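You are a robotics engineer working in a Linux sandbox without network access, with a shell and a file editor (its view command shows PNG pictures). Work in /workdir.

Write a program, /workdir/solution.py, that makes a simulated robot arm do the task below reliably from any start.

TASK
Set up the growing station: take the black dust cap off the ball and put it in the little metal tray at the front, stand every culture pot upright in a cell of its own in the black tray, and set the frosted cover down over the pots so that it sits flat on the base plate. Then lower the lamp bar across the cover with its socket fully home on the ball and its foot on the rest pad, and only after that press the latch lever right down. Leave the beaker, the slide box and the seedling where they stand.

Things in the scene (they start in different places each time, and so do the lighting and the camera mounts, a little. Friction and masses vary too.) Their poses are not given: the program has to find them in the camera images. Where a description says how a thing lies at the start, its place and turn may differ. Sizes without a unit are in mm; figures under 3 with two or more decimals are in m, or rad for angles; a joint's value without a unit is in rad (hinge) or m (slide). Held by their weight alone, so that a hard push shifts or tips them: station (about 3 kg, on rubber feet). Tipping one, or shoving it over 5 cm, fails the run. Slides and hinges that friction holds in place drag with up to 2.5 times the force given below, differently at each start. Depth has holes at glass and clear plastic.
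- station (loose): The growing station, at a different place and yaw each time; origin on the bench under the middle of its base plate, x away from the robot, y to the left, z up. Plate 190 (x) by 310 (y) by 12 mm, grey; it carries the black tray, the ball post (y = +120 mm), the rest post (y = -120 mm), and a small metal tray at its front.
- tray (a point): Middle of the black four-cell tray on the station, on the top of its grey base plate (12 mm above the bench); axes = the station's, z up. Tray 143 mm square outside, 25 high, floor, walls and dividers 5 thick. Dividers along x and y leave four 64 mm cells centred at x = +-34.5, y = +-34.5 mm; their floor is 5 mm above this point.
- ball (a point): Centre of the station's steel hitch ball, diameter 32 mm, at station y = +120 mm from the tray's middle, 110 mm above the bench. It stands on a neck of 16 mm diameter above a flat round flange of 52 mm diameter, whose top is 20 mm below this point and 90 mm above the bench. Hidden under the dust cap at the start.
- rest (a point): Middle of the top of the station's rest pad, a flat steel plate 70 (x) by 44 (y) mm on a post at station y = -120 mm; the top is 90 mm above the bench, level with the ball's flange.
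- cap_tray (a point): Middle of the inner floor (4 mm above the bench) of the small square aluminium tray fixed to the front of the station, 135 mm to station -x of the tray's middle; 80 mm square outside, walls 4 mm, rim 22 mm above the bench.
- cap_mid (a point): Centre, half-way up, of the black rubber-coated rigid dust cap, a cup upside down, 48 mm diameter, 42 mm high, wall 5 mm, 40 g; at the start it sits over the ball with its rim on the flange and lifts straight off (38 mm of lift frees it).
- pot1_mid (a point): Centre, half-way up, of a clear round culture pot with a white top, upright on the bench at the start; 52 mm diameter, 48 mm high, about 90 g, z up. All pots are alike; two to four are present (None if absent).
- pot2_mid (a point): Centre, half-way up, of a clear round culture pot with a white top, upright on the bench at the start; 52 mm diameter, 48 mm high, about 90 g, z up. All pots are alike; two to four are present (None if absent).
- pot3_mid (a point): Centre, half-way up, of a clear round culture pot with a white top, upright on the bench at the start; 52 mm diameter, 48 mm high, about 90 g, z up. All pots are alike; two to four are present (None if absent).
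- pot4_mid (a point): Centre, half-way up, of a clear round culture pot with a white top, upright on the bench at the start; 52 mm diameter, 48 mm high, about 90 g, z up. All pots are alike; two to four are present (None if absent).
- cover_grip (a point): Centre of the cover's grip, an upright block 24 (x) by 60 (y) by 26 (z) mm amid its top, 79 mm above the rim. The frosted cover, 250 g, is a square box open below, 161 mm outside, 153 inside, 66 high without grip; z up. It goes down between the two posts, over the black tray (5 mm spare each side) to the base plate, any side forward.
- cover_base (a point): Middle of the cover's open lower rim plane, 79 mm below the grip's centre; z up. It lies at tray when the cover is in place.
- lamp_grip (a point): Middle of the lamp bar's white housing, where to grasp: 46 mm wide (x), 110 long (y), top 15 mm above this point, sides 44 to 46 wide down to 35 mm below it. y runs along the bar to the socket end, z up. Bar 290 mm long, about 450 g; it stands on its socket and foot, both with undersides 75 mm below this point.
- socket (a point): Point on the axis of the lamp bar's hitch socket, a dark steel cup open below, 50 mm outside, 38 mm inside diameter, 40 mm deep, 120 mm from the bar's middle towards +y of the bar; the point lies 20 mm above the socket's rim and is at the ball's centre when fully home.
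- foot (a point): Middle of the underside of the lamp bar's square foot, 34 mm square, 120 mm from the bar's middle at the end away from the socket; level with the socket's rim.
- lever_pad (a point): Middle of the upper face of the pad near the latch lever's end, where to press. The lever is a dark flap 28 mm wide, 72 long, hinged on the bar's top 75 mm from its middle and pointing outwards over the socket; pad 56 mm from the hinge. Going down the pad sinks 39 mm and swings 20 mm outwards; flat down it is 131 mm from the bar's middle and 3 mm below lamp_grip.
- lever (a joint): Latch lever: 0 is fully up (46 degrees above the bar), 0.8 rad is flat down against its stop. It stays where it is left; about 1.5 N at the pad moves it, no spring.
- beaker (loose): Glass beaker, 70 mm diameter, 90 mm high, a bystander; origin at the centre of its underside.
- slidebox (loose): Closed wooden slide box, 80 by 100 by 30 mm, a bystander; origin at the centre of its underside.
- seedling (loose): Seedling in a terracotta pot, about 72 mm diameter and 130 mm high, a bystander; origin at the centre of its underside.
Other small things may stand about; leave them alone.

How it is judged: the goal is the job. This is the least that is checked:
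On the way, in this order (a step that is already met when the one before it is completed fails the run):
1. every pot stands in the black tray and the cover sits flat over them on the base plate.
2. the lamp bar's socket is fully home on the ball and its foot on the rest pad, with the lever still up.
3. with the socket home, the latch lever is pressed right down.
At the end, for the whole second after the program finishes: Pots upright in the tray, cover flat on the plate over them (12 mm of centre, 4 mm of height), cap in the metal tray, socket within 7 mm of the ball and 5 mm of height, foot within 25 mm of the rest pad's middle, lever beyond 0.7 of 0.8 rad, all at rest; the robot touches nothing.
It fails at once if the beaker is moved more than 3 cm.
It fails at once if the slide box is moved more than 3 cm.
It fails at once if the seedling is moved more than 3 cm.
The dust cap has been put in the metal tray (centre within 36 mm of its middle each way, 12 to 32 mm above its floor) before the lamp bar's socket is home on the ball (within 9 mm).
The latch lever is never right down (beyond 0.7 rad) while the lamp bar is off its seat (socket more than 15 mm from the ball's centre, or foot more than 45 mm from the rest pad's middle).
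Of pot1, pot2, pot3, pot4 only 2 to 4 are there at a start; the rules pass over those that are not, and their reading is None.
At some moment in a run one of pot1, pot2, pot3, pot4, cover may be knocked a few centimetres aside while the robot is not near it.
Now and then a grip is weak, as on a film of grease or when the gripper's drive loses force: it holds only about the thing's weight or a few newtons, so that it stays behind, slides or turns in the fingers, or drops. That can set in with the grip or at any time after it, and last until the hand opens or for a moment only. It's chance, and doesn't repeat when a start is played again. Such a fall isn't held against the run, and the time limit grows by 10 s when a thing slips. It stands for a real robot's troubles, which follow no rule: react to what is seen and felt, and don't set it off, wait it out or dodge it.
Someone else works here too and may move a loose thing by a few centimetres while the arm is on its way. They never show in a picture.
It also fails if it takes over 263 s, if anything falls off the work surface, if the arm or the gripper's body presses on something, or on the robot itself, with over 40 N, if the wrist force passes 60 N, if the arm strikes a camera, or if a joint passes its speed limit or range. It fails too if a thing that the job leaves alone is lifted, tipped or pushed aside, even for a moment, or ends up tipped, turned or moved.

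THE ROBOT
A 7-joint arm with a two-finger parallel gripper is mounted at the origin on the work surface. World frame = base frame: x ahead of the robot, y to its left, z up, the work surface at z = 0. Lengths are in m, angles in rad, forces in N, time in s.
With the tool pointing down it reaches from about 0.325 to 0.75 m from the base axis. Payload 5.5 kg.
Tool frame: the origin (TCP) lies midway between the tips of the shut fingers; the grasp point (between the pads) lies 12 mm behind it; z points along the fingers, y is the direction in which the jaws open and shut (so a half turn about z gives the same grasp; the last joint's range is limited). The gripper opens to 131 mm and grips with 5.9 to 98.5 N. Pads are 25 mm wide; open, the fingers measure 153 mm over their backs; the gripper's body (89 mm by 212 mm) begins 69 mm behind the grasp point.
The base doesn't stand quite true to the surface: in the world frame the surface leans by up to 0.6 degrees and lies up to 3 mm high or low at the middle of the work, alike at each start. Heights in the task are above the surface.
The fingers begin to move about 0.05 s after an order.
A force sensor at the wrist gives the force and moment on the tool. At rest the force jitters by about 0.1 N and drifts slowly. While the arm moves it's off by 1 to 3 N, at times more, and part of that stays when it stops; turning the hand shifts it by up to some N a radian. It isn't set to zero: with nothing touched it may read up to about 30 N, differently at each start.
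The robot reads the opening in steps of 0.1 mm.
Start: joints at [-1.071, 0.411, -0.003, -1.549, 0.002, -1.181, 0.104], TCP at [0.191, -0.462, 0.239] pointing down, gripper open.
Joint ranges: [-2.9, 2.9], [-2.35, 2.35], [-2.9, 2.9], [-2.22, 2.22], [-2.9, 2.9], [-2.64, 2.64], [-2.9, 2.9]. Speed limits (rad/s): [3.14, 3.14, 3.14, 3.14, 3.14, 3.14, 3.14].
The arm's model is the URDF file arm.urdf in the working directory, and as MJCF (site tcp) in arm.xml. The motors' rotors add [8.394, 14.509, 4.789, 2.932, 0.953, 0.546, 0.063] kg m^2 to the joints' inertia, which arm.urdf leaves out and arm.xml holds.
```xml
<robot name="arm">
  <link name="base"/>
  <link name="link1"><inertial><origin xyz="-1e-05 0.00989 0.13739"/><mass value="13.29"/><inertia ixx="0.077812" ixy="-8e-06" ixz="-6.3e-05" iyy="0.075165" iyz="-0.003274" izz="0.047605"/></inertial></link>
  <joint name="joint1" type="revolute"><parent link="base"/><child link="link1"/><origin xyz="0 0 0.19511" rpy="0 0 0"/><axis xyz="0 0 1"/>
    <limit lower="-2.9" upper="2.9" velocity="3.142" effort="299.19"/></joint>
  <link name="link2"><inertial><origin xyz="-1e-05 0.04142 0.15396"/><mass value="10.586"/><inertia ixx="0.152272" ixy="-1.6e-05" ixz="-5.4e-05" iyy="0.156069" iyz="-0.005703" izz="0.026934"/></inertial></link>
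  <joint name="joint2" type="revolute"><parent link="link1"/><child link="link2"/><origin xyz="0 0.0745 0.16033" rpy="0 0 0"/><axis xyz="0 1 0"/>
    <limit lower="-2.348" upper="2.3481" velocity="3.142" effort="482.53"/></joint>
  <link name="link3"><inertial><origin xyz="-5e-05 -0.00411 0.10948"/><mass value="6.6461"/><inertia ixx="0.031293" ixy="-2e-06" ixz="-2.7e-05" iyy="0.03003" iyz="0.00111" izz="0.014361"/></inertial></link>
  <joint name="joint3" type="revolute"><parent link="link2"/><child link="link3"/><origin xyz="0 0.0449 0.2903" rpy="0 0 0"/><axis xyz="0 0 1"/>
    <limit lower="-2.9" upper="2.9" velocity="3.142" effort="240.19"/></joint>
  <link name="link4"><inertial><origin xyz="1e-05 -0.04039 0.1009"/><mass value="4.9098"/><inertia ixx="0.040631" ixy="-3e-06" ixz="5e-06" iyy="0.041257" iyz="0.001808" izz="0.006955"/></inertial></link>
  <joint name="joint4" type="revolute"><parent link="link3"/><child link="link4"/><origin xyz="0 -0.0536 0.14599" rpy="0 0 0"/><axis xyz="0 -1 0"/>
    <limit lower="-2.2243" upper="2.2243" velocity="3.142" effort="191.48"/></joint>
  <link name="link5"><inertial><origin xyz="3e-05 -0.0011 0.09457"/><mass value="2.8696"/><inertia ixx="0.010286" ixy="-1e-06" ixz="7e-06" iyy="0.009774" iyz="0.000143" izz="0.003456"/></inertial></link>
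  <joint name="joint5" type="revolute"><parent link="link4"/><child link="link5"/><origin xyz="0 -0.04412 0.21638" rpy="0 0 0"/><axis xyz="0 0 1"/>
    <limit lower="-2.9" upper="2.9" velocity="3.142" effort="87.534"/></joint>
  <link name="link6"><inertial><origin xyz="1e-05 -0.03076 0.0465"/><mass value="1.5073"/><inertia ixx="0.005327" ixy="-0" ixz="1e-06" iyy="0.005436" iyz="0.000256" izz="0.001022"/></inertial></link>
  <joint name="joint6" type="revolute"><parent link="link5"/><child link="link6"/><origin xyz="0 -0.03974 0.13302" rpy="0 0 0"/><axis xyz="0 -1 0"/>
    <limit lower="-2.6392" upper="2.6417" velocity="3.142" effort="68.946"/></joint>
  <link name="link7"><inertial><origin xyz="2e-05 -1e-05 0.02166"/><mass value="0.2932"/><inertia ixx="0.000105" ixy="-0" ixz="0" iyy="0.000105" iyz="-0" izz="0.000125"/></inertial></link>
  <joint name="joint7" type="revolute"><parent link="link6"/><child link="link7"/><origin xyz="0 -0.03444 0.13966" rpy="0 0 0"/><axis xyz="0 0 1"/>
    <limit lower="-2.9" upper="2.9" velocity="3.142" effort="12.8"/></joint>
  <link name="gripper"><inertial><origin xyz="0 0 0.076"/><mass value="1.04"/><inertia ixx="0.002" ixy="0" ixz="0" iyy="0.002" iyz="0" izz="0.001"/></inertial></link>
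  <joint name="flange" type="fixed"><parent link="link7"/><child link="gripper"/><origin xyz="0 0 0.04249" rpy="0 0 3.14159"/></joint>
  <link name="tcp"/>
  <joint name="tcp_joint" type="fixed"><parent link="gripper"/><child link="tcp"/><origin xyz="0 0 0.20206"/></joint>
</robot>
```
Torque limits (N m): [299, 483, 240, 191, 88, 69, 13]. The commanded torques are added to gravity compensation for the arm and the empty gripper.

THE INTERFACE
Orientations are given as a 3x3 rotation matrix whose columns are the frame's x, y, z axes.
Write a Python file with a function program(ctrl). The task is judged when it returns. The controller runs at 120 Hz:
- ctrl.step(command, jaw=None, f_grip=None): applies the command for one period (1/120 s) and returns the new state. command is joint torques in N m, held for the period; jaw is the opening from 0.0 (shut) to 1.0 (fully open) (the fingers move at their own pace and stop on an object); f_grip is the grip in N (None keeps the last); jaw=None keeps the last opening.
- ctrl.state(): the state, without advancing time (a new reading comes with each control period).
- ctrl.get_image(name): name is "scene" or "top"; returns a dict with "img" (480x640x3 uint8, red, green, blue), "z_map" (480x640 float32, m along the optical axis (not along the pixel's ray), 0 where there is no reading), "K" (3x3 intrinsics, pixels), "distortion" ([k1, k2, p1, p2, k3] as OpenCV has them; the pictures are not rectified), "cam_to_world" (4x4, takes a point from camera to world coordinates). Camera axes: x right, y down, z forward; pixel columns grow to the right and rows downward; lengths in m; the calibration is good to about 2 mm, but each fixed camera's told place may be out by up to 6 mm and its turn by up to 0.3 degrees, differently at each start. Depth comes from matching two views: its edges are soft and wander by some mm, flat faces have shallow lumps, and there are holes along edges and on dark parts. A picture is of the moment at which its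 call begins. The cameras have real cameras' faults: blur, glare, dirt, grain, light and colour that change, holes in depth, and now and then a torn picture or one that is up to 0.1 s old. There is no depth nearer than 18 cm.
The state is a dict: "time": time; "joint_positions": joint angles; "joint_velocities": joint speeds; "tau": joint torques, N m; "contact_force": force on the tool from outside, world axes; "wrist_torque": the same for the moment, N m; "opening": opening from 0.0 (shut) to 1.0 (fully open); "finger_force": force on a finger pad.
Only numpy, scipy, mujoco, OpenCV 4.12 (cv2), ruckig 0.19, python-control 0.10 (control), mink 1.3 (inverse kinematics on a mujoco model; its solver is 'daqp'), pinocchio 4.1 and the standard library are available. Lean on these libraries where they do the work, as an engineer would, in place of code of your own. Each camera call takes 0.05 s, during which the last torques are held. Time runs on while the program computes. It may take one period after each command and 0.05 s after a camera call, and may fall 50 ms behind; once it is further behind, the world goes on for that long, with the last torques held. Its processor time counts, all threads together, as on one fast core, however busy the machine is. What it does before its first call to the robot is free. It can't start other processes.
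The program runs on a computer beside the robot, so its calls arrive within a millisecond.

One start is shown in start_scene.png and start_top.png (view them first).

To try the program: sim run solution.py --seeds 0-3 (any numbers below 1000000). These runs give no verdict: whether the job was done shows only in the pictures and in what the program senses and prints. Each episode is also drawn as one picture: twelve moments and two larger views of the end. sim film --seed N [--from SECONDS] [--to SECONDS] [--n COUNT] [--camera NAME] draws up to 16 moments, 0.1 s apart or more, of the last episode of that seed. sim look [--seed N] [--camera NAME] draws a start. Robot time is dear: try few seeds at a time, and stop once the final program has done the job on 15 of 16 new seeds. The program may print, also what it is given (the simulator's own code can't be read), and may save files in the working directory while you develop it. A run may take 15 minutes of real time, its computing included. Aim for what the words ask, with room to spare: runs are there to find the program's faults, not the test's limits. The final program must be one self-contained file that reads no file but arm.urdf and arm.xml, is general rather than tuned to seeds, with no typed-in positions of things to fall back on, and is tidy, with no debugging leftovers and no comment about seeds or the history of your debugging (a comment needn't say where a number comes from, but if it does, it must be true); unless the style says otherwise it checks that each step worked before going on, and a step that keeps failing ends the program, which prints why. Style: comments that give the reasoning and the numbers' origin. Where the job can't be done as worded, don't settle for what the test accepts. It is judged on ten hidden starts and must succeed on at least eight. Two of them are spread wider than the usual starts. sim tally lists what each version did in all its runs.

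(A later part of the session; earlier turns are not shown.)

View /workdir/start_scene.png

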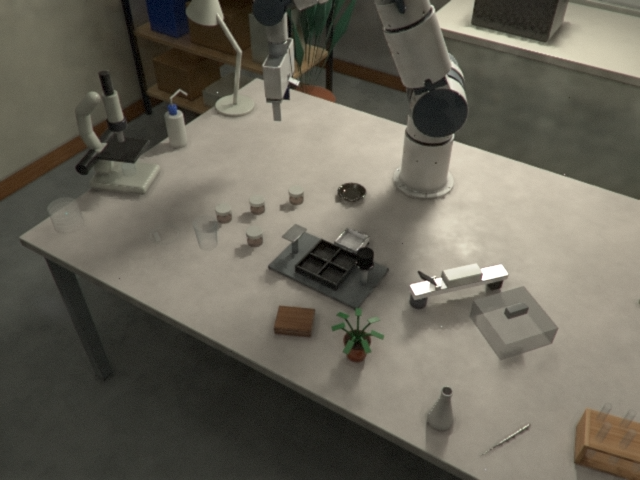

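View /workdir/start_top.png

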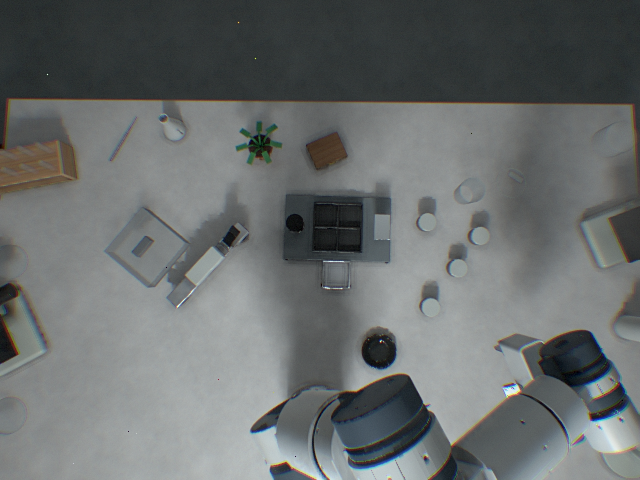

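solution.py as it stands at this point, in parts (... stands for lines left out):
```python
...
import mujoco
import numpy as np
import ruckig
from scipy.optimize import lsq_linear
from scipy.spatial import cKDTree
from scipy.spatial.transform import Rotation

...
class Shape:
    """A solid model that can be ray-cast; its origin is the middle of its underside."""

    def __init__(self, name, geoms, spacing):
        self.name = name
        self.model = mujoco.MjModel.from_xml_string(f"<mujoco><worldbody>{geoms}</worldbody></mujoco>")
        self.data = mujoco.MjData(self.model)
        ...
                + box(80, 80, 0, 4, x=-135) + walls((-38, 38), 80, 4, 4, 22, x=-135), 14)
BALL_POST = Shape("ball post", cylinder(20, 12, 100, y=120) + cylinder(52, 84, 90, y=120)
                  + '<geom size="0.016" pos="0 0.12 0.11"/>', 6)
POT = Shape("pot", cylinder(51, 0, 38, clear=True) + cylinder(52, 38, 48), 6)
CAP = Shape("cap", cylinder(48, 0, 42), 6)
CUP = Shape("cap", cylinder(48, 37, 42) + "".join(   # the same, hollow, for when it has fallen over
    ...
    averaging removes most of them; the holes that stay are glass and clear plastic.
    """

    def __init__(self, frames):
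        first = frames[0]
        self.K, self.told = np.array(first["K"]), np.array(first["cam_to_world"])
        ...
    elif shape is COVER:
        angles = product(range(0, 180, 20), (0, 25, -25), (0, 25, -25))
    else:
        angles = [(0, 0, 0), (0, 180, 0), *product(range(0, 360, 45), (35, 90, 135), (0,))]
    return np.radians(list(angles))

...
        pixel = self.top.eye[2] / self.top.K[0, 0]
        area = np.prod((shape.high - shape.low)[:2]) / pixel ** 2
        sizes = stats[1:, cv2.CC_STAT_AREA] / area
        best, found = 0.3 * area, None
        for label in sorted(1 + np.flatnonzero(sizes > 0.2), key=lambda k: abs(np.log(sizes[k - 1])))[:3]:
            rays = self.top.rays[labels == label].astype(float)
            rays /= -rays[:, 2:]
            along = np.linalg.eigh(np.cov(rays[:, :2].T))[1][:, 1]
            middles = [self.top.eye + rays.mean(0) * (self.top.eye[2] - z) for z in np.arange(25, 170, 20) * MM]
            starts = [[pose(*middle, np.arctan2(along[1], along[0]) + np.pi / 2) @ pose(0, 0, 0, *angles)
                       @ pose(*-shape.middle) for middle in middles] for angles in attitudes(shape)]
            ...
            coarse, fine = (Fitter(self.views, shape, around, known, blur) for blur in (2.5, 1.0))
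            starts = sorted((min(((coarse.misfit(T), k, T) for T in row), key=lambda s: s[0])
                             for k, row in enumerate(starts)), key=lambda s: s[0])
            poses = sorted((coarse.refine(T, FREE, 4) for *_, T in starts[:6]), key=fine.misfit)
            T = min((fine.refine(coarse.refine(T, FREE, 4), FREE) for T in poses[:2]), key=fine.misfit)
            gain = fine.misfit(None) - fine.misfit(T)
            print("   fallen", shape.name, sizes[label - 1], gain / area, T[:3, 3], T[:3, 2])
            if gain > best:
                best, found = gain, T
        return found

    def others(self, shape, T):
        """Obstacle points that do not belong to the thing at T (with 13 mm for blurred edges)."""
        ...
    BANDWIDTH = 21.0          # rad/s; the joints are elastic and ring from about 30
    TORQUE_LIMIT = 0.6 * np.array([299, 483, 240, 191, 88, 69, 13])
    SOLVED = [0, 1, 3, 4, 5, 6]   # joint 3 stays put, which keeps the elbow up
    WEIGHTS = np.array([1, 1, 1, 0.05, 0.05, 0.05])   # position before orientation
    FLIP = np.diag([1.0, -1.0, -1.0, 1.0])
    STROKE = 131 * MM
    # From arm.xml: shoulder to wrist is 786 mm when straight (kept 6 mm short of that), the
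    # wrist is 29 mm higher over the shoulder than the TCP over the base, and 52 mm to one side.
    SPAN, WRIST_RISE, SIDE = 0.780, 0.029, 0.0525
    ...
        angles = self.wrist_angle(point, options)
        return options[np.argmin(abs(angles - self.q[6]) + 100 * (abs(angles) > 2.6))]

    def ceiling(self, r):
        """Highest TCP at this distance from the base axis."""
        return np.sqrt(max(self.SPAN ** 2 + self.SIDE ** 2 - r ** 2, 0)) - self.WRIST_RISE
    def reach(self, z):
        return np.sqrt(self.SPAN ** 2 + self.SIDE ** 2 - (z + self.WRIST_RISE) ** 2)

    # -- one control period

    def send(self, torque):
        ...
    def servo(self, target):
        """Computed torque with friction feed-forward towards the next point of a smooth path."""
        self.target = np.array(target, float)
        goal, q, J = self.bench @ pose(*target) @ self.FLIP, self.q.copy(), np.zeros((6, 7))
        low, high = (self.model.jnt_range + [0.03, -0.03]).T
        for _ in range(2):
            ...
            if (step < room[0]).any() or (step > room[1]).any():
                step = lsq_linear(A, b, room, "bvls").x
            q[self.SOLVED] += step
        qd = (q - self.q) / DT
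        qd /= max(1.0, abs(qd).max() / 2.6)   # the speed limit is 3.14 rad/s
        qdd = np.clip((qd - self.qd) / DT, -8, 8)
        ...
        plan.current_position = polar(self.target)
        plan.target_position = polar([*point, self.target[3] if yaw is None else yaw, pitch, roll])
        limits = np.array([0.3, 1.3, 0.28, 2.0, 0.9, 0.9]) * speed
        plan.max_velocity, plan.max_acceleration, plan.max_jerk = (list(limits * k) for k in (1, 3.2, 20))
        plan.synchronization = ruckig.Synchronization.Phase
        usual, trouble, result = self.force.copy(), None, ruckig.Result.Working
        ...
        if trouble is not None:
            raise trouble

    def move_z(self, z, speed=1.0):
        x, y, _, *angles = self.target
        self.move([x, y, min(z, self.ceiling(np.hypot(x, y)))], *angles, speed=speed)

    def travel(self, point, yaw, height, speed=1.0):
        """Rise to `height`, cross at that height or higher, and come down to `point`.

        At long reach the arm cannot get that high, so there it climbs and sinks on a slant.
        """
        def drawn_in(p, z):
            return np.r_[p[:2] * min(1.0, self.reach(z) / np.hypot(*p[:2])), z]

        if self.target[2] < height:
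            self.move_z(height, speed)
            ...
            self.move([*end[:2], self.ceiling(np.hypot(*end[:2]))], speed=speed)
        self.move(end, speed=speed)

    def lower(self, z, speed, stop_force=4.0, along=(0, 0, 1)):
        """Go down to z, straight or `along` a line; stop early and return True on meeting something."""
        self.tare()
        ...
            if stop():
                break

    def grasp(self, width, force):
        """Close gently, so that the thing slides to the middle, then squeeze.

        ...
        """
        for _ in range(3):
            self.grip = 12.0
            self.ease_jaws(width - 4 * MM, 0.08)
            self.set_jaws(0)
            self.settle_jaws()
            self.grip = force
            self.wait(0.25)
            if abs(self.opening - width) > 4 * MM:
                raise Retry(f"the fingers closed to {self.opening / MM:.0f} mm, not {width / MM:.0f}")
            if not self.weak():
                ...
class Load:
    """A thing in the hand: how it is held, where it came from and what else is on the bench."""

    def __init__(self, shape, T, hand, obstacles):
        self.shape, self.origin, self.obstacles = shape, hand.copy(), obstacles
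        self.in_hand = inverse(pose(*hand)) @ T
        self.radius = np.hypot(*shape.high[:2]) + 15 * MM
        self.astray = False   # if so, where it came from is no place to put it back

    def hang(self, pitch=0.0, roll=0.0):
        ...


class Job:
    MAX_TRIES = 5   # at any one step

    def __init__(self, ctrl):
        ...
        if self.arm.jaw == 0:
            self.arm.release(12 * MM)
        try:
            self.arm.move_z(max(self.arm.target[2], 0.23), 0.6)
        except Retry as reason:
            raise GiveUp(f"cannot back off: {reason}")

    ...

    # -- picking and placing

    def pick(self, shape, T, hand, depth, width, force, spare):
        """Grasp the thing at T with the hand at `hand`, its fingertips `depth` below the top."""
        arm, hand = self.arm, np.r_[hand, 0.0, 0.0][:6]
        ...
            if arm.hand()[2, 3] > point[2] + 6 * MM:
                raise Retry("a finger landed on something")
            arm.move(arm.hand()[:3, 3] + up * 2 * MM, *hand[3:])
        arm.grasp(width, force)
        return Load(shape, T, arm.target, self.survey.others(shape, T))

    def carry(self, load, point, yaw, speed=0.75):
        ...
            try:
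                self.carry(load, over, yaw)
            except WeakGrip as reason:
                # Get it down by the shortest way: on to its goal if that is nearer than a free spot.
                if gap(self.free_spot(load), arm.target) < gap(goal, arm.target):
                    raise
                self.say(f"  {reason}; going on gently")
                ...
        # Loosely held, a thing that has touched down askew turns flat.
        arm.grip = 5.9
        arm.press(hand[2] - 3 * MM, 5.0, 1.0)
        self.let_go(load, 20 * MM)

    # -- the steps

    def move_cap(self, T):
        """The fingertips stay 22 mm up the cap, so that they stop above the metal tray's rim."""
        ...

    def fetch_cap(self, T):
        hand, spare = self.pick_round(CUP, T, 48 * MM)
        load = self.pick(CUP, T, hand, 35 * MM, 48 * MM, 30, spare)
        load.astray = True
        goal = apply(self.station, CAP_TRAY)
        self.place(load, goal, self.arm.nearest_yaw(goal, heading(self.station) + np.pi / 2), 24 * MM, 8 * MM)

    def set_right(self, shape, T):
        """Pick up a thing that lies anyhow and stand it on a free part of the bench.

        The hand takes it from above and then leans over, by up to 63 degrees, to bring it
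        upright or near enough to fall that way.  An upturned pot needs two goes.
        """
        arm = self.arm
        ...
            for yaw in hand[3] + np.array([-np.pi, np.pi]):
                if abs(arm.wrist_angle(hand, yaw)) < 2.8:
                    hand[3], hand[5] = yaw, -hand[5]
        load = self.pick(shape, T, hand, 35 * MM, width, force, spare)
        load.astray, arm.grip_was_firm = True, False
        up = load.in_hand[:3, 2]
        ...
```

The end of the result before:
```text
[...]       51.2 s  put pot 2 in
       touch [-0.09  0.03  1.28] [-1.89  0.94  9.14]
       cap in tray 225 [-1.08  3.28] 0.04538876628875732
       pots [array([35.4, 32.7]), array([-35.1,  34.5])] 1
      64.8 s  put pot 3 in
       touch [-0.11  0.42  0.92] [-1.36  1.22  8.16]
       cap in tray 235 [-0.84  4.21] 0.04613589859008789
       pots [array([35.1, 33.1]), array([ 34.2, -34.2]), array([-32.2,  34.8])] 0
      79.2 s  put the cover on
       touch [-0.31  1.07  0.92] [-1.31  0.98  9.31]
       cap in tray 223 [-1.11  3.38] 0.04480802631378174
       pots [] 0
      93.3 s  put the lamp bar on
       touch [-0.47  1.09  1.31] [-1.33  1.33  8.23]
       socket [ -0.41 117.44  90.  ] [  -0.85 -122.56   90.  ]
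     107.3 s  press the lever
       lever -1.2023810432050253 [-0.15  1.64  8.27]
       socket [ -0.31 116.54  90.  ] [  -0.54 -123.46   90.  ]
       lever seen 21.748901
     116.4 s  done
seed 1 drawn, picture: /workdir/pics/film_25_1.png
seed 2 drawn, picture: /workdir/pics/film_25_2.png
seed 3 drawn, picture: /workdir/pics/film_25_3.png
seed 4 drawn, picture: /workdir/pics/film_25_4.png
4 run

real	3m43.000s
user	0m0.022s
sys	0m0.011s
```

```bash
cd /workdir; wc -l solution.py; grep -n "^class \|^def " solution.py | tr '\n' ' '; sim film --seed 3 --from 105.4 --to 114 --n 12; sim film --seed 1 --from 120.2 --to 130 --n 6
```

View /workdir/pics/film_25_3.png

View /workdir/pics/film_25_1.png

```text
1320 solution.py
42:class Retry(Exception): 46:class WeakGrip(Retry): 50:class GiveUp(Exception): 56:def pose(x=0.0, y=0.0, z=0.0, yaw=0.0, pitch=0.0, roll=0.0): 63:def apply(T, points): 67:def heading(T): 71:def lean(T): 75:def inverse(T): 79:def wrap(angle, period=2 * np.pi): 83:def gap(a, b): 88:def grid(xs, ys, z=0.0): 93:def plane_frame(slope_x, slope_y, height): 100:def box(sx, sy, z0, z1, x=0, y=0, clear=False, roll=0): 106:def cylinder(diameter, z0, z1, y=0, clear=False): 111:def walls(offsets, length, thickness, z0, z1, x=0): 116:class Shape: 173:class View: 245:def in_reach(points, margin=0.0): 250:def agreement(view, shape, probes): 265:def score(view, shape, T): 269:def search(view, shape, seeds, yaws, anchor=(0, 0, 0)): 281:def flat_points(view, height, stride): 293:class Fitter: 353:def fit(views, shape, T, free=PLANAR, backdrop=()): 357:class Eyes: 396:def find_station(top): 403:def attitudes(shape): 414:class Survey: 523:class Arm: 829:def room(H, opening, obstacles): 844:class Load: 858:class Job: 1314:def program(ctrl): picture: /workdir/pics/part_0_3.png
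picture: /workdir/pics/part_1_1.png
```

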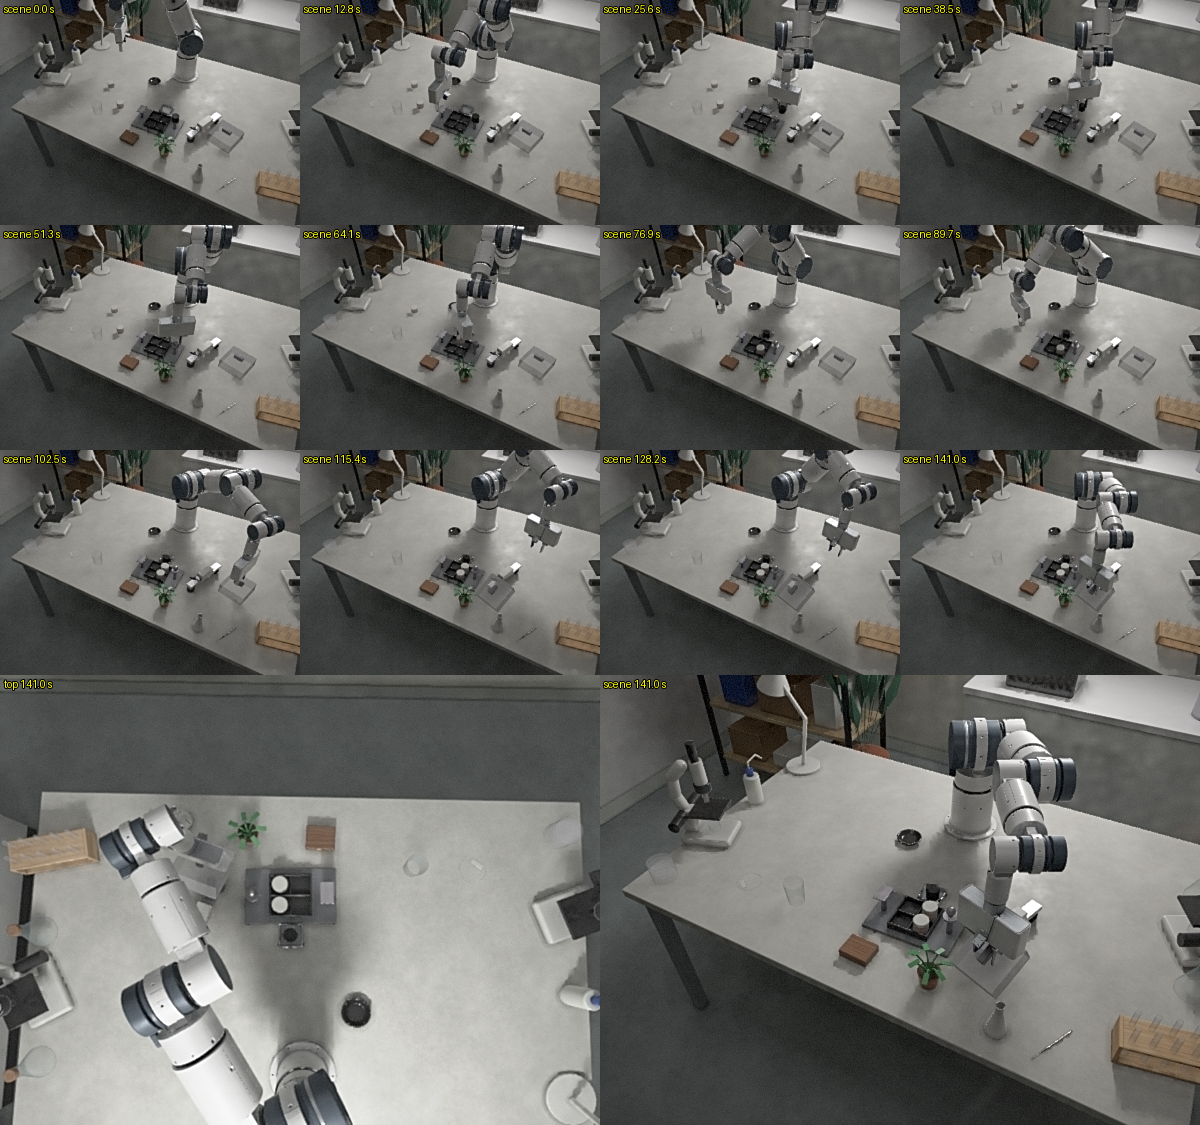

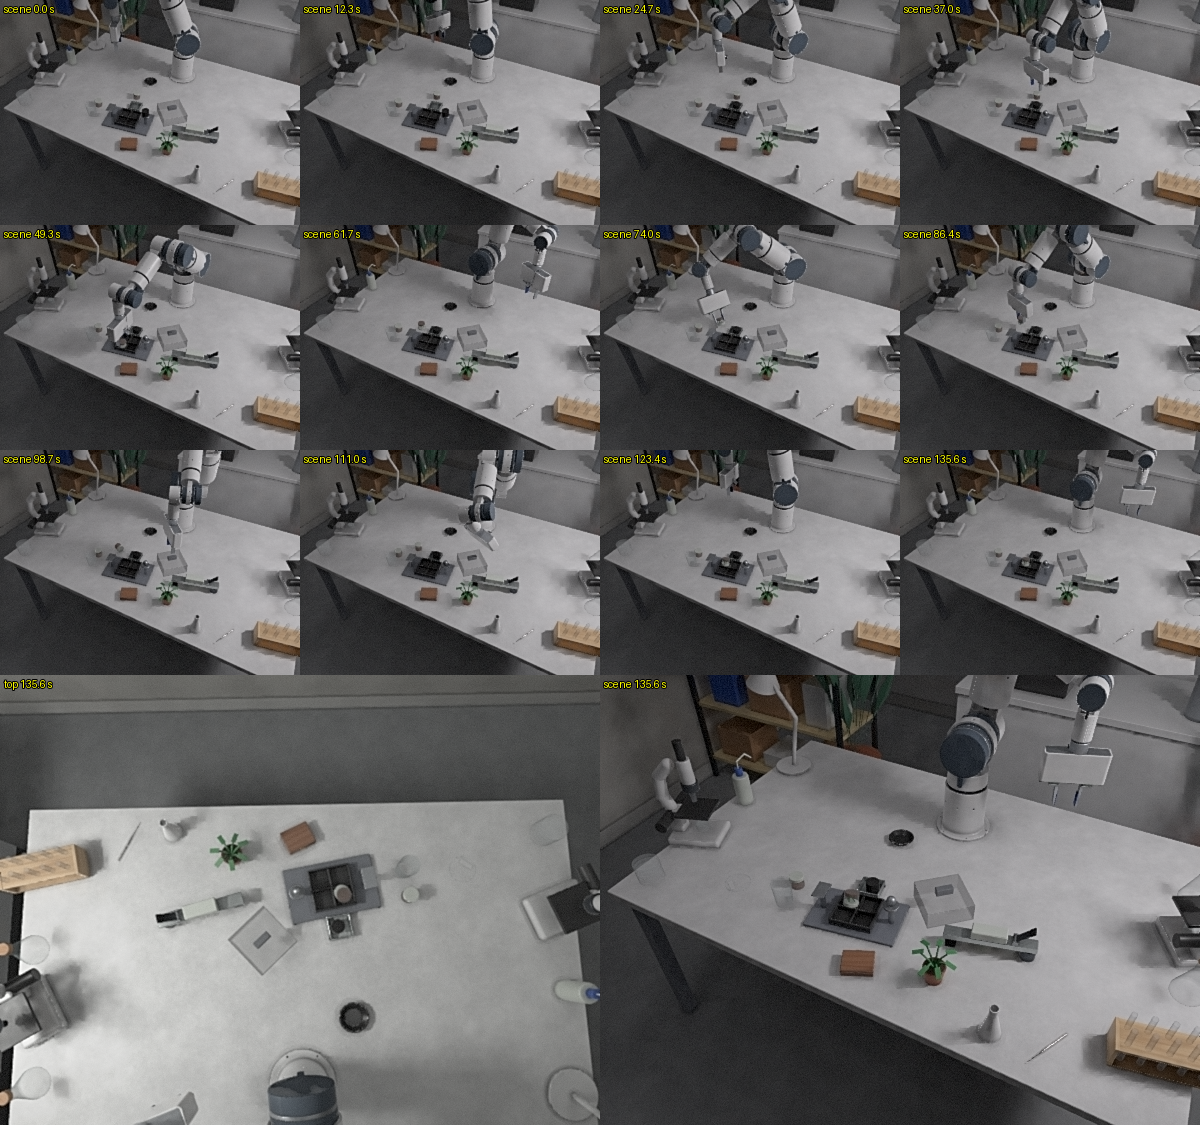

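```bash
cd /workdir; cat > ld.py <<'E'
import pickle,numpy as np
np.set_printoptions(precision=3,suppress=True)
from solution import *
def load(tag):
    V,cl=pickle.load(open(f'data/{tag}.pkl','rb'));out=[]
    def mk(v): return View([dict(K=v[3],cam_to_world=v[4],distortion=np.zeros(5),z_map=v[5].astype(np.float32)/1e4)]).place(v[4])
    for a,b in zip(V,V[1:]):
        if a[1]=='top': out.append((a[0],mk(a),mk(b),a[7]))
    return out,cl
def col(h):
    c=cv2.applyColorMap(np.clip((np.nan_to_num(h)+.01)/.14*255,0,255).astype(np.uint8),cv2.COLORMAP_TURBO);c[np.isnan(h)]=0;return c
def show(views,things,p,R=.07,size=260):
    r=[]
    for v in views:
        w=v.window(np.array(p)+np.array([[a,b,c] for a in(-R,R) for b in (-R,R) for c in (-.03,.03)]),0)
        d,cl=v.draw(things,w);h=v.eye[2]+v.rays[w][...,2]*d;h[cl]=np.nan
        r+=[cv2.resize(col(x),(size,size),interpolation=cv2.INTER_NEAREST) for x in(v.height[w],h)]
    return np.hstack(r)
E
cat > t2.py <<'E'
from ld import *
S,cl=load('r08188');rows=[]
for t,top,sc,st in S:
    if t<42 or 100<t<120: continue
    s=Survey(top,sc);known=[(STATION,st),(BALL_POST,st),(CAP,st@pose(*CAP_TRAY))]+[(POT,T) for T in s.pots(0)]+[(BAR,s.standing(BAR,.09,0,360)),(COVER,s.standing(COVER,.092,0,180))]
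    T=s.fallen(POT,known,cl);print(t,apply(T,POT.middle));rows.append(show(s.views,known+[(POT,T)],apply(T,POT.middle),.055))
cv2.imwrite('v.png',np.vstack(rows))
E
python3 t2.py | grep -v standing
```

View /workdir/v.png

```text
   fallen pot 0.865251621149037 1.3822091626082806 [ 0.673 -0.134  0.06 ] [ 0.071 -0.034 -0.997]
44.5917 [ 0.675 -0.134  0.036]
   fallen pot 0.865251621149037 1.2091837053554062 [ 0.506 -0.245  0.045] [ 0.045 -0.074 -0.996]
   fallen pot 0.31036199454258934 3.6477259752243686e-06 [ 0.48   0.621 -0.052] [ 0.694 -0.131  0.708]
62.1917 [ 0.507 -0.247  0.021]
   fallen pot 0.8589816818653483 1.1386225349883197 [ 0.505 -0.244  0.043] [ 0.021 -0.096 -0.995]
   fallen pot 0.23512272313832525 0.07819220144700781 [ 0.329  0.121 -0.027] [-0.457 -0.874  0.163]
78.575 [ 0.506 -0.246  0.019]
   fallen pot 1.0376749514504755 1.4807091326611392 [ 0.48  -0.298  0.022] [0.48  0.875 0.069]
95.975 [ 0.491 -0.277  0.024]
   fallen pot 0.893466347925636 1.2407738430371966 [ 0.596 -0.156  0.035] [ 0.871  0.395 -0.292]
123.925 [ 0.617 -0.147  0.028]
   fallen pot 0.8966013175674803 1.2318698704191084 [ 0.595 -0.156  0.036] [ 0.87   0.373 -0.323]
132.8333 [ 0.616 -0.147  0.029]
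```

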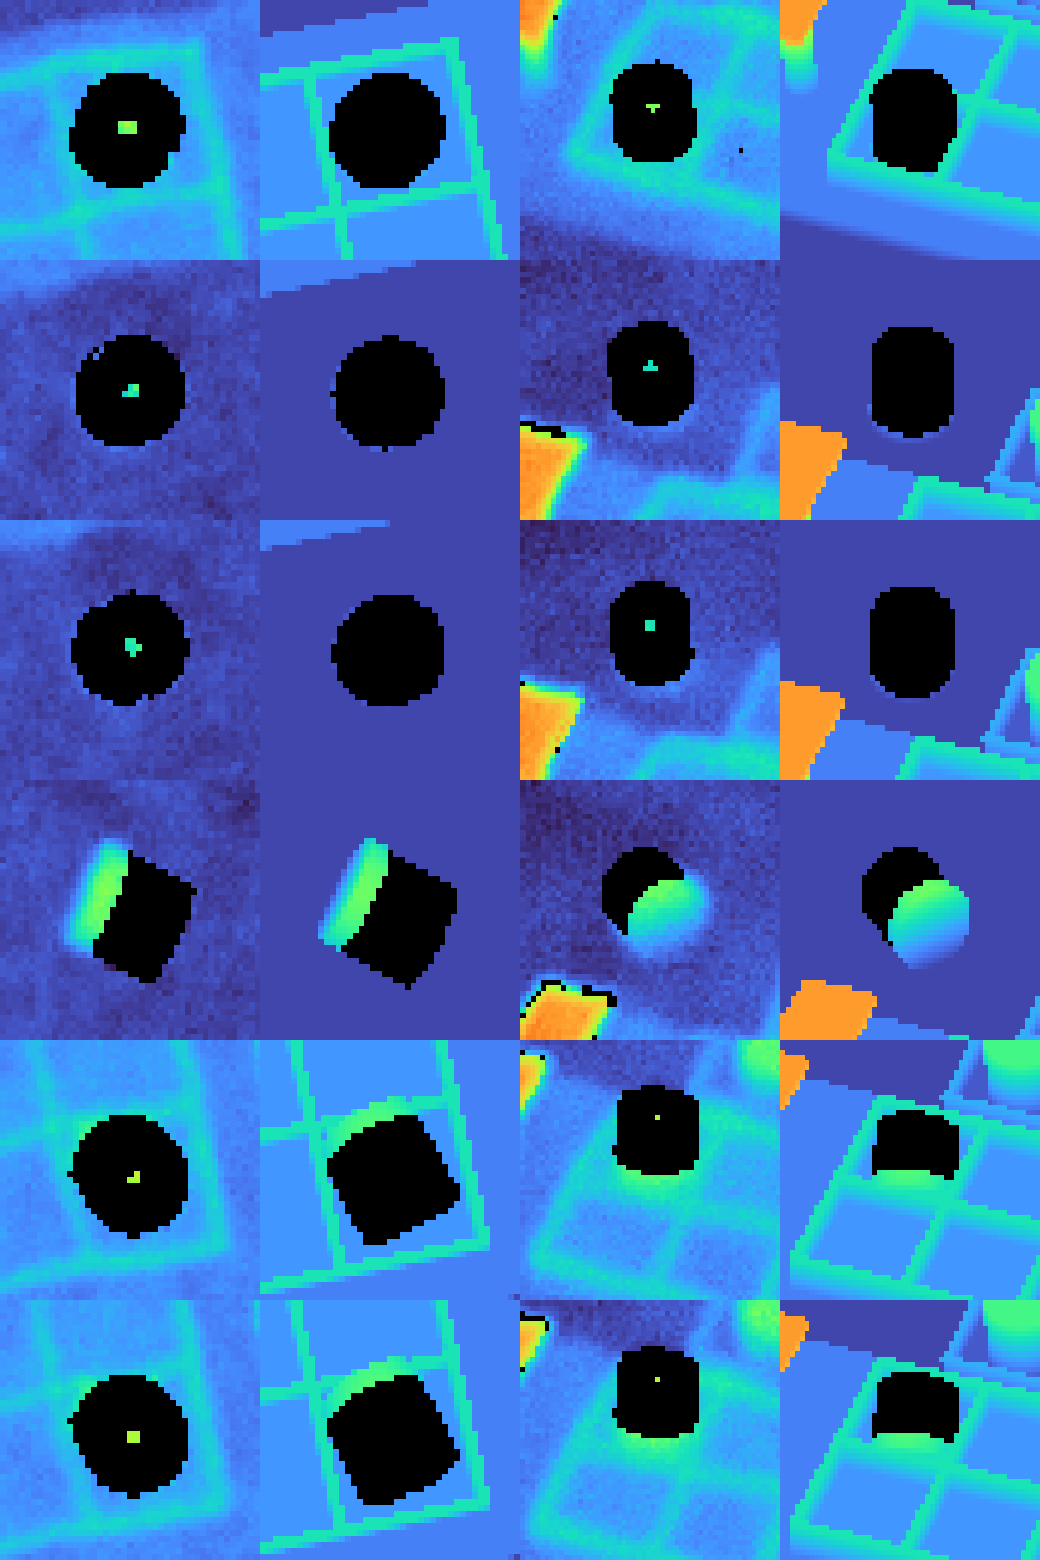

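```bash
cd /workdir; cat > ed.py <<'E'
s=open('solution.py').read()
def cut(a,b,new):
    global s
    assert s.count(a)==1,(a,s.count(a))
    i=s.index(a);j=s.index(b,i) if b else len(s)
    s=s[:i]+new+s[j:]
def rep(a,b):
    global s
    assert s.count(a)==1,(a,s.count(a));s=s.replace(a,b)
def save(): open('solution.py','w').write(s)
E
cat > e1.py <<'E'
exec(open('ed.py').read())
rep("cylinder(51, 0, 38, clear=True) + cylinder(52, 38, 48)","cylinder(51, 0, 35, clear=True) + cylinder(52, 35, 48)")
rep("(35, 90, 135), (0,))]","(30, 60, 90, 120, 150), (0,))]")
rep("for z in np.arange(25, 170, 20) * MM]","for z in heights]")
rep('''        best, found = 0.3 * area, None
''','''        small = shape not in (COVER, BAR)   # these are quick to draw, so more is tried
        heights = (np.arange(24, 120, 12) if small else np.arange(25, 170, 20)) * MM
        best, found = 0.5 * area, None
''')
rep("in starts[:6])","in starts[:16 if small else 6])")
rep("for T in poses[:2])","for T in poses[:5 if small else 2])")
rep('''            if gain > best:
                best, found = gain, T
        return found
''','''            if gain > 0.5 * area:   # one camera's whole picture of it would give 1
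                return T
        return None
''')
rep("        best, found = 0.5 * area, None\n","")
rep('from scipy.optimize import lsq_linear\n','')
rep("    WEIGHTS = np.array([1, 1, 1, 0.05, 0.05, 0.05])   # position before orientation\n","")
cut("    # From arm.xml: shoulder","\n    def __init__",'''    # From arm.xml: the shoulder's height, TCP to wrist, and the wrist's offset from the arm's plane.
    SHOULDER, HAND_LENGTH, SIDE = 0.3554, 0.3842, 0.0525
    SPAN = 0.362, 0.779   # shoulder to wrist, 6 mm inside the fully bent and the straight elbow
''')
cut("    def ceiling(","    # -- one control",'''    def within_reach(self, H):
        """Hand pose H (base frame), leant about the fingertips if the elbow could not span it otherwise.

        The lean sets in smoothly over the last 10 mm of span, so the joint speeds have no jumps.
        """
        wanted, ease = None, 10 * MM
        for _ in range(3):
            wrist = apply(H, [0, 0, self.HAND_LENGTH])
            r = np.hypot(*wrist[:2])
            outward, flat = np.r_[wrist[:2] / r, 0], np.sqrt(r ** 2 - self.SIDE ** 2)
            line = outward * flat + [0, 0, wrist[2] - self.SHOULDER]
            span = np.linalg.norm(line)
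            if wanted is None:
                easy = np.clip(span, self.SPAN[0] + ease, self.SPAN[1] - ease)
                wanted = easy + ease * np.tanh((span - easy) / ease)
            if abs(wanted - span) < 1e-7:
                break
            axis = np.cross([0, 0, 1], outward)
            rate = np.cross(axis, H[:3, 2] * self.HAND_LENGTH) @ line / span
            H[:3, :3] = cv2.Rodrigues(axis * (wanted - span) / max(rate, 0.1))[0] @ H[:3, :3]
        return H

''')
cut("        goal, q, J = self.bench","        qd = (q - self.q) / DT",'''        goal, q, J = self.within_reach(self.bench @ pose(*target)) @ self.FLIP, self.q.copy(), np.zeros((6, 7))
        for _ in range(2):
            T = self.tool(q)
            mujoco.mj_jacSite(self.model, self.data, J[:3], J[3:], 0)
            error = np.r_[goal[:3, 3] - T[:3, 3], cv2.Rodrigues(goal[:3, :3] @ T[:3, :3].T)[0].ravel()]
            A = J[:, self.SOLVED]
            q[self.SOLVED] += np.linalg.solve(A.T @ A + 1e-5 * np.eye(6), A.T @ error)
        q = np.clip(q, *(self.model.jnt_range + [0.015, -0.015]).T)
''')
cut("    def move_z(","    def lower(",'''    def move_z(self, z, speed=1.0):
        x, y, _, *angles = self.target
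        self.move([x, y, z], *angles, speed=speed)

    def travel(self, point, yaw, height, speed=1.0):
        """Rise to `height`, cross at that height or higher, and come down to `point`."""
        if self.target[2] < height:
            self.move_z(height, speed)
        self.move([*point[:2], max(height, point[2])], yaw, speed=speed)
        self.move(point, speed=speed)

''')
rep('''        plan.max_velocity, plan''','''        if max(plan.current_position[0], plan.target_position[0]) > 0.72:
            limits[[0, 2]] *= 0.6   # a nearly straight elbow turns fast
        plan.max_velocity, plan''')
rep('''    def __init__(self, shape, T, hand, obstacles):
        self.shape, self.origin, self.obstacles = shape, hand.copy(), obstacles
        self.in_hand = inverse(pose(*hand)) @ T
''','''    def __init__(self, shape, T, arm, obstacles):
        self.shape, self.origin, self.obstacles = shape, arm.target.copy(), obstacles
        self.in_hand = inverse(arm.hand(arm.q)) @ T
''')
rep("Load(shape, T, arm.target,","Load(shape, T, arm,")
rep("MAX_TRIES = 5","MAX_TRIES = 6")
cut("        try:\n            self.arm.move_z(max(self.arm.target[2], 0.23)","    def park(",'''        for _ in range(3):   # coming away from a contact can itself feel like a bump
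            try:
                return self.arm.move_z(max(self.arm.target[2], 0.23), 0.6)
            except Retry as reason:
                self.say(f"  {reason}")
        raise GiveUp("the hand cannot get clear")

''')
rep('''            if abs(self.opening - width) > 4 * MM:''','''            if abs(self.opening - width) > tolerance:''')
rep("def grasp(self, width, force):","def grasp(self, width, force, tolerance):")
rep("self.ease_jaws(width - 4 * MM, 0.08)","self.ease_jaws(width - tolerance, 0.08)")
rep("        arm.grasp(width, force)\n","        # A fallen pot or cap may turn in the fingers and be held by its ends, up to 6 mm less.\n        arm.grasp(width, force, (8 if astray else 4) * MM)\n")
rep("def pick(self, shape, T, hand, depth, width, force, spare):","def pick(self, shape, T, hand, depth, width, force, spare, astray=False):")
rep("Load(shape, T, arm, self.survey.others(shape, T))","Load(shape, T, arm, self.survey.others(shape, T), astray)")
rep("def __init__(self, shape, T, arm, obstacles):","def __init__(self, shape, T, arm, obstacles, astray):")
rep("self.astray = False ","self.astray = astray ")
rep('''48 * MM, 30, spare)
        load.astray = True
''','''48 * MM, 30, spare, astray=True)
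''')
cut("        load = self.pick(shape, T, hand, 35 * MM, width","\n\ndef program",'''        load = self.pick(shape, T, hand, 35 * MM, width, force, spare, astray=True)
        self.side = np.sign(hand[1])
        up = load.in_hand[:3, 2]
        pitch = np.pi if up[2] < -0.8 else -np.arctan2(up[0], up[2])
        # The limits keep the gripper's body off the bench; the bar is held higher up than a pot.
        self.set_down(load, self.free_spot(load, np.clip(pitch, -0.5, 1.4 if shape is BAR else 1.1)))
''')
rep('''leans over, by up to 63 degrees, to bring it
        upright or near enough to fall that way.''','''leans over to bring it upright, or near
        enough to fall that way.''')
rep('''        self.let_go(load, 20 * MM)
''','''        self.let_go(load, 20 * MM)
        if abs(hand[4]) > 0.3:
            arm.move([*arm.target[:2], 0.2])
''')
rep("if gap(self.free_spot(load), arm.target) < gap(goal, arm.target):","if 2 * gap(self.free_spot(load), arm.target) < gap(goal, arm.target):")
rep("on to its goal if that is nearer than a free spot.","to a free spot if that is much nearer than its goal.")
save()
E
python3 e1.py && time python3 t2.py | grep -v standing
cat > kin.py <<'E'
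from solution import *
class C:
    def __init__(s): s.q=np.array([-1.071,.411,0,-1.549,0,-1.181,.104]);s.v=0*s.q;s.L=[];s.a=None
    def state(s): return dict(time=0,joint_positions=s.q,joint_velocities=s.v,contact_force=np.zeros(3),opening=1,finger_force=0)
    def step(s,u,**k): s.q=s.a.q;s.v=s.a.qd;s.L.append(np.r_[s.q,s.v]);return s.state()
import time
np.set_printoptions(precision=2,suppress=True)
c=C();a=c.a=Arm(c)
for p in [(.75,0,.23,0),(.75,0,.03,0),(.7,.36,.2,.4),(.7,.36,.1,.4,0,.45),(.7,.36,.1,.4,0,-.45),(.02,.37,.23,1.5),(.33,.05,.2,0),(.33,.05,.024,0),(.42,0,.12,1.57),(.42,0,.06,1.57,1.1),(.42,0,.12,1.57),(.6,0,.12,-1.57),(.6,0,.06,-1.57,1.1),(.6,0,.1,-1.57,1.4),(.6,0,.2,0),(.42,0,.12,-1.57),(.42,0,.08,-1.57,1.4),(.5,0,.2,1.57),(.6,0,.08,1.57,1.4)]:
    c.L=[];t=time.process_time();a.move(p[:3],*p[3:]);L=np.array(c.L);H=a.hand()
    print(p,'err',(H[:3,3]-p[:3])*1e3,'lean %.1f'%np.degrees(lean(H)),'v %.2f a %.1f'%(abs(L[:,7:]).max(),abs(np.diff(L[:,7:],axis=0)).max()*120),a.q,'%.2f ms'%((time.process_time()-t)/len(L)*1e3))
E
python3 kin.py
```

View /workdir/v.png

```text
   fallen pot 0.865251621149037 1.41292708267727 [ 0.673 -0.134  0.06 ] [ 0.083 -0.035 -0.996]
44.5917 [ 0.675 -0.134  0.037]
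   fallen pot 0.865251621149037 1.2455153580901845 [ 0.507 -0.245  0.046] [-0.001 -0.06  -0.998]
62.1917 [ 0.507 -0.247  0.022]
   fallen pot 0.8589816818653483 1.2000364429569501 [ 0.506 -0.244  0.045] [ 0.    -0.057 -0.998]
78.575 [ 0.506 -0.245  0.021]
   fallen pot 1.0376749514504755 1.536082956093725 [ 0.48  -0.299  0.024] [0.46  0.888 0.017]
95.975 [ 0.491 -0.277  0.024]
   fallen pot 0.893466347925636 1.459504409602497 [ 0.607 -0.146  0.071] [ 0.329  0.053 -0.943]
123.925 [ 0.615 -0.145  0.048]
   fallen pot 0.8966013175674803 1.4522939324026818 [ 0.607 -0.146  0.07 ] [ 0.332  0.031 -0.943]
132.8333 [ 0.614 -0.146  0.047]
(0.75, 0, 0.23, 0) err [-0.  0. -0.] lean 2.0 v 1.87 a 19.8 [ 0.07  1.11  0.   -0.27 -0.   -1.73  0.07] 0.46 ms
(0.75, 0, 0.03, 0) err [ 0. -0.  0.] lean 0.0 v 0.52 a 1.8 [ 0.07  1.22  0.   -0.6   0.   -1.31  0.07] 0.21 ms
(0.7, 0.36, 0.2, 0.4) err [-0. -0. -0.] lean 6.0 v 0.80 a 3.9 [ 0.55  1.16  0.   -0.26 -0.01 -1.61  0.14] 0.25 ms
(0.7, 0.36, 0.1, 0.4, 0, 0.45) err [ 0.  0. -0.] lean 25.5 v 0.77 a 2.5 [ 0.32  1.33  0.   -0.19  0.45 -1.61 -0.07] 0.32 ms
(0.7, 0.36, 0.1, 0.4, 0, -0.45) err [ 0.  0. -0.] lean 24.7 v 0.90 a 2.9 [ 0.74  1.33  0.   -0.37 -0.43 -1.49  0.41] 0.31 ms
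(0.02, 0.37, 0.23, 1.5) err [0. 0. 0.] lean 0.0 v 2.25 a 32.2 [ 1.66  0.15  0.   -1.94 -0.   -1.05  0.16] 0.19 ms
(0.33, 0.05, 0.2, 0) err [-0.  0.  0.] lean 0.0 v 1.29 a 4.1 [ 0.31  0.11  0.   -2.09 -0.   -0.94  0.31] 0.16 ms
(0.33, 0.05, 0.024, 0) err [-0. -0. -0.] lean 4.2 v 0.94 a 4.2 [ 0.3   0.54  0.   -2.2   0.02 -0.47  0.27] 0.25 ms
(0.42, 0, 0.12, 1.57) err [-0.  0. -0.] lean 0.0 v 2.24 a 7.1 [ 0.13  0.41  0.   -1.96 -0.   -0.77 -1.44] 0.21 ms
(0.42, 0, 0.06, 1.57, 1.1) err [ 0. -0. -0.] lean 63.0 v 1.67 a 5.8 [ 0.74  1.1   0.   -1.74 -0.74 -1.32 -0.23] 0.16 ms
(0.42, 0, 0.12, 1.57) err [-0.  0.  0.] lean 0.0 v 1.67 a 5.7 [ 0.13  0.41  0.   -1.96 -0.   -0.77 -1.44] 0.16 ms
(0.6, 0, 0.12, -1.57) err [-0.  0.  0.] lean 0.0 v 1.98 a 6.3 [ 0.09  0.74  0.   -1.35  0.   -1.05  1.66] 0.16 ms
(0.6, 0, 0.06, -1.57, 1.1) err [-0.  0.  0.] lean 63.0 v 1.02 a 3.5 [-0.48  1.32  0.   -0.8   0.92 -1.69  0.87] 0.15 ms
(0.6, 0, 0.1, -1.57, 1.4) err [ 0. -0. -0.] lean 80.2 v 0.63 a 2.7 [-0.55  1.49  0.   -0.58  1.13 -1.95  0.94] 0.15 ms
(0.6, 0, 0.2, 0) err [-0. -0. -0.] lean 0.0 v 2.20 a 23.8 [ 0.09  0.66  0.   -1.25  0.   -1.23  0.09] 0.21 ms
(0.42, 0, 0.12, -1.57) err [ 0. -0.  0.] lean 0.0 v 2.05 a 6.6 [ 0.13  0.41  0.   -1.96  0.   -0.77  1.7 ] 0.15 ms
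(0.42, 0, 0.08, -1.57, 1.4) err [ 0.  0. -0.] lean 80.2 v 1.58 a 5.6 [-0.69  1.31  0.   -1.25  0.89 -1.77  0.45] 0.15 ms
(0.5, 0, 0.2, 1.57) err [ 0. -0. -0.] lean 0.0 v 2.59 a 10.1 [ 0.11  0.45  0.   -1.61 -0.   -1.08 -1.46] 0.15 ms
(0.6, 0, 0.08, 1.57, 1.4) err [-0. -0.  0.] lean 80.2 v 1.11 a 4.0 [ 0.59  1.53  0.   -0.9  -1.   -1.8  -0.58] 0.16 ms

real	0m4.831s
user	0m5.996s
sys	0m0.145s
```

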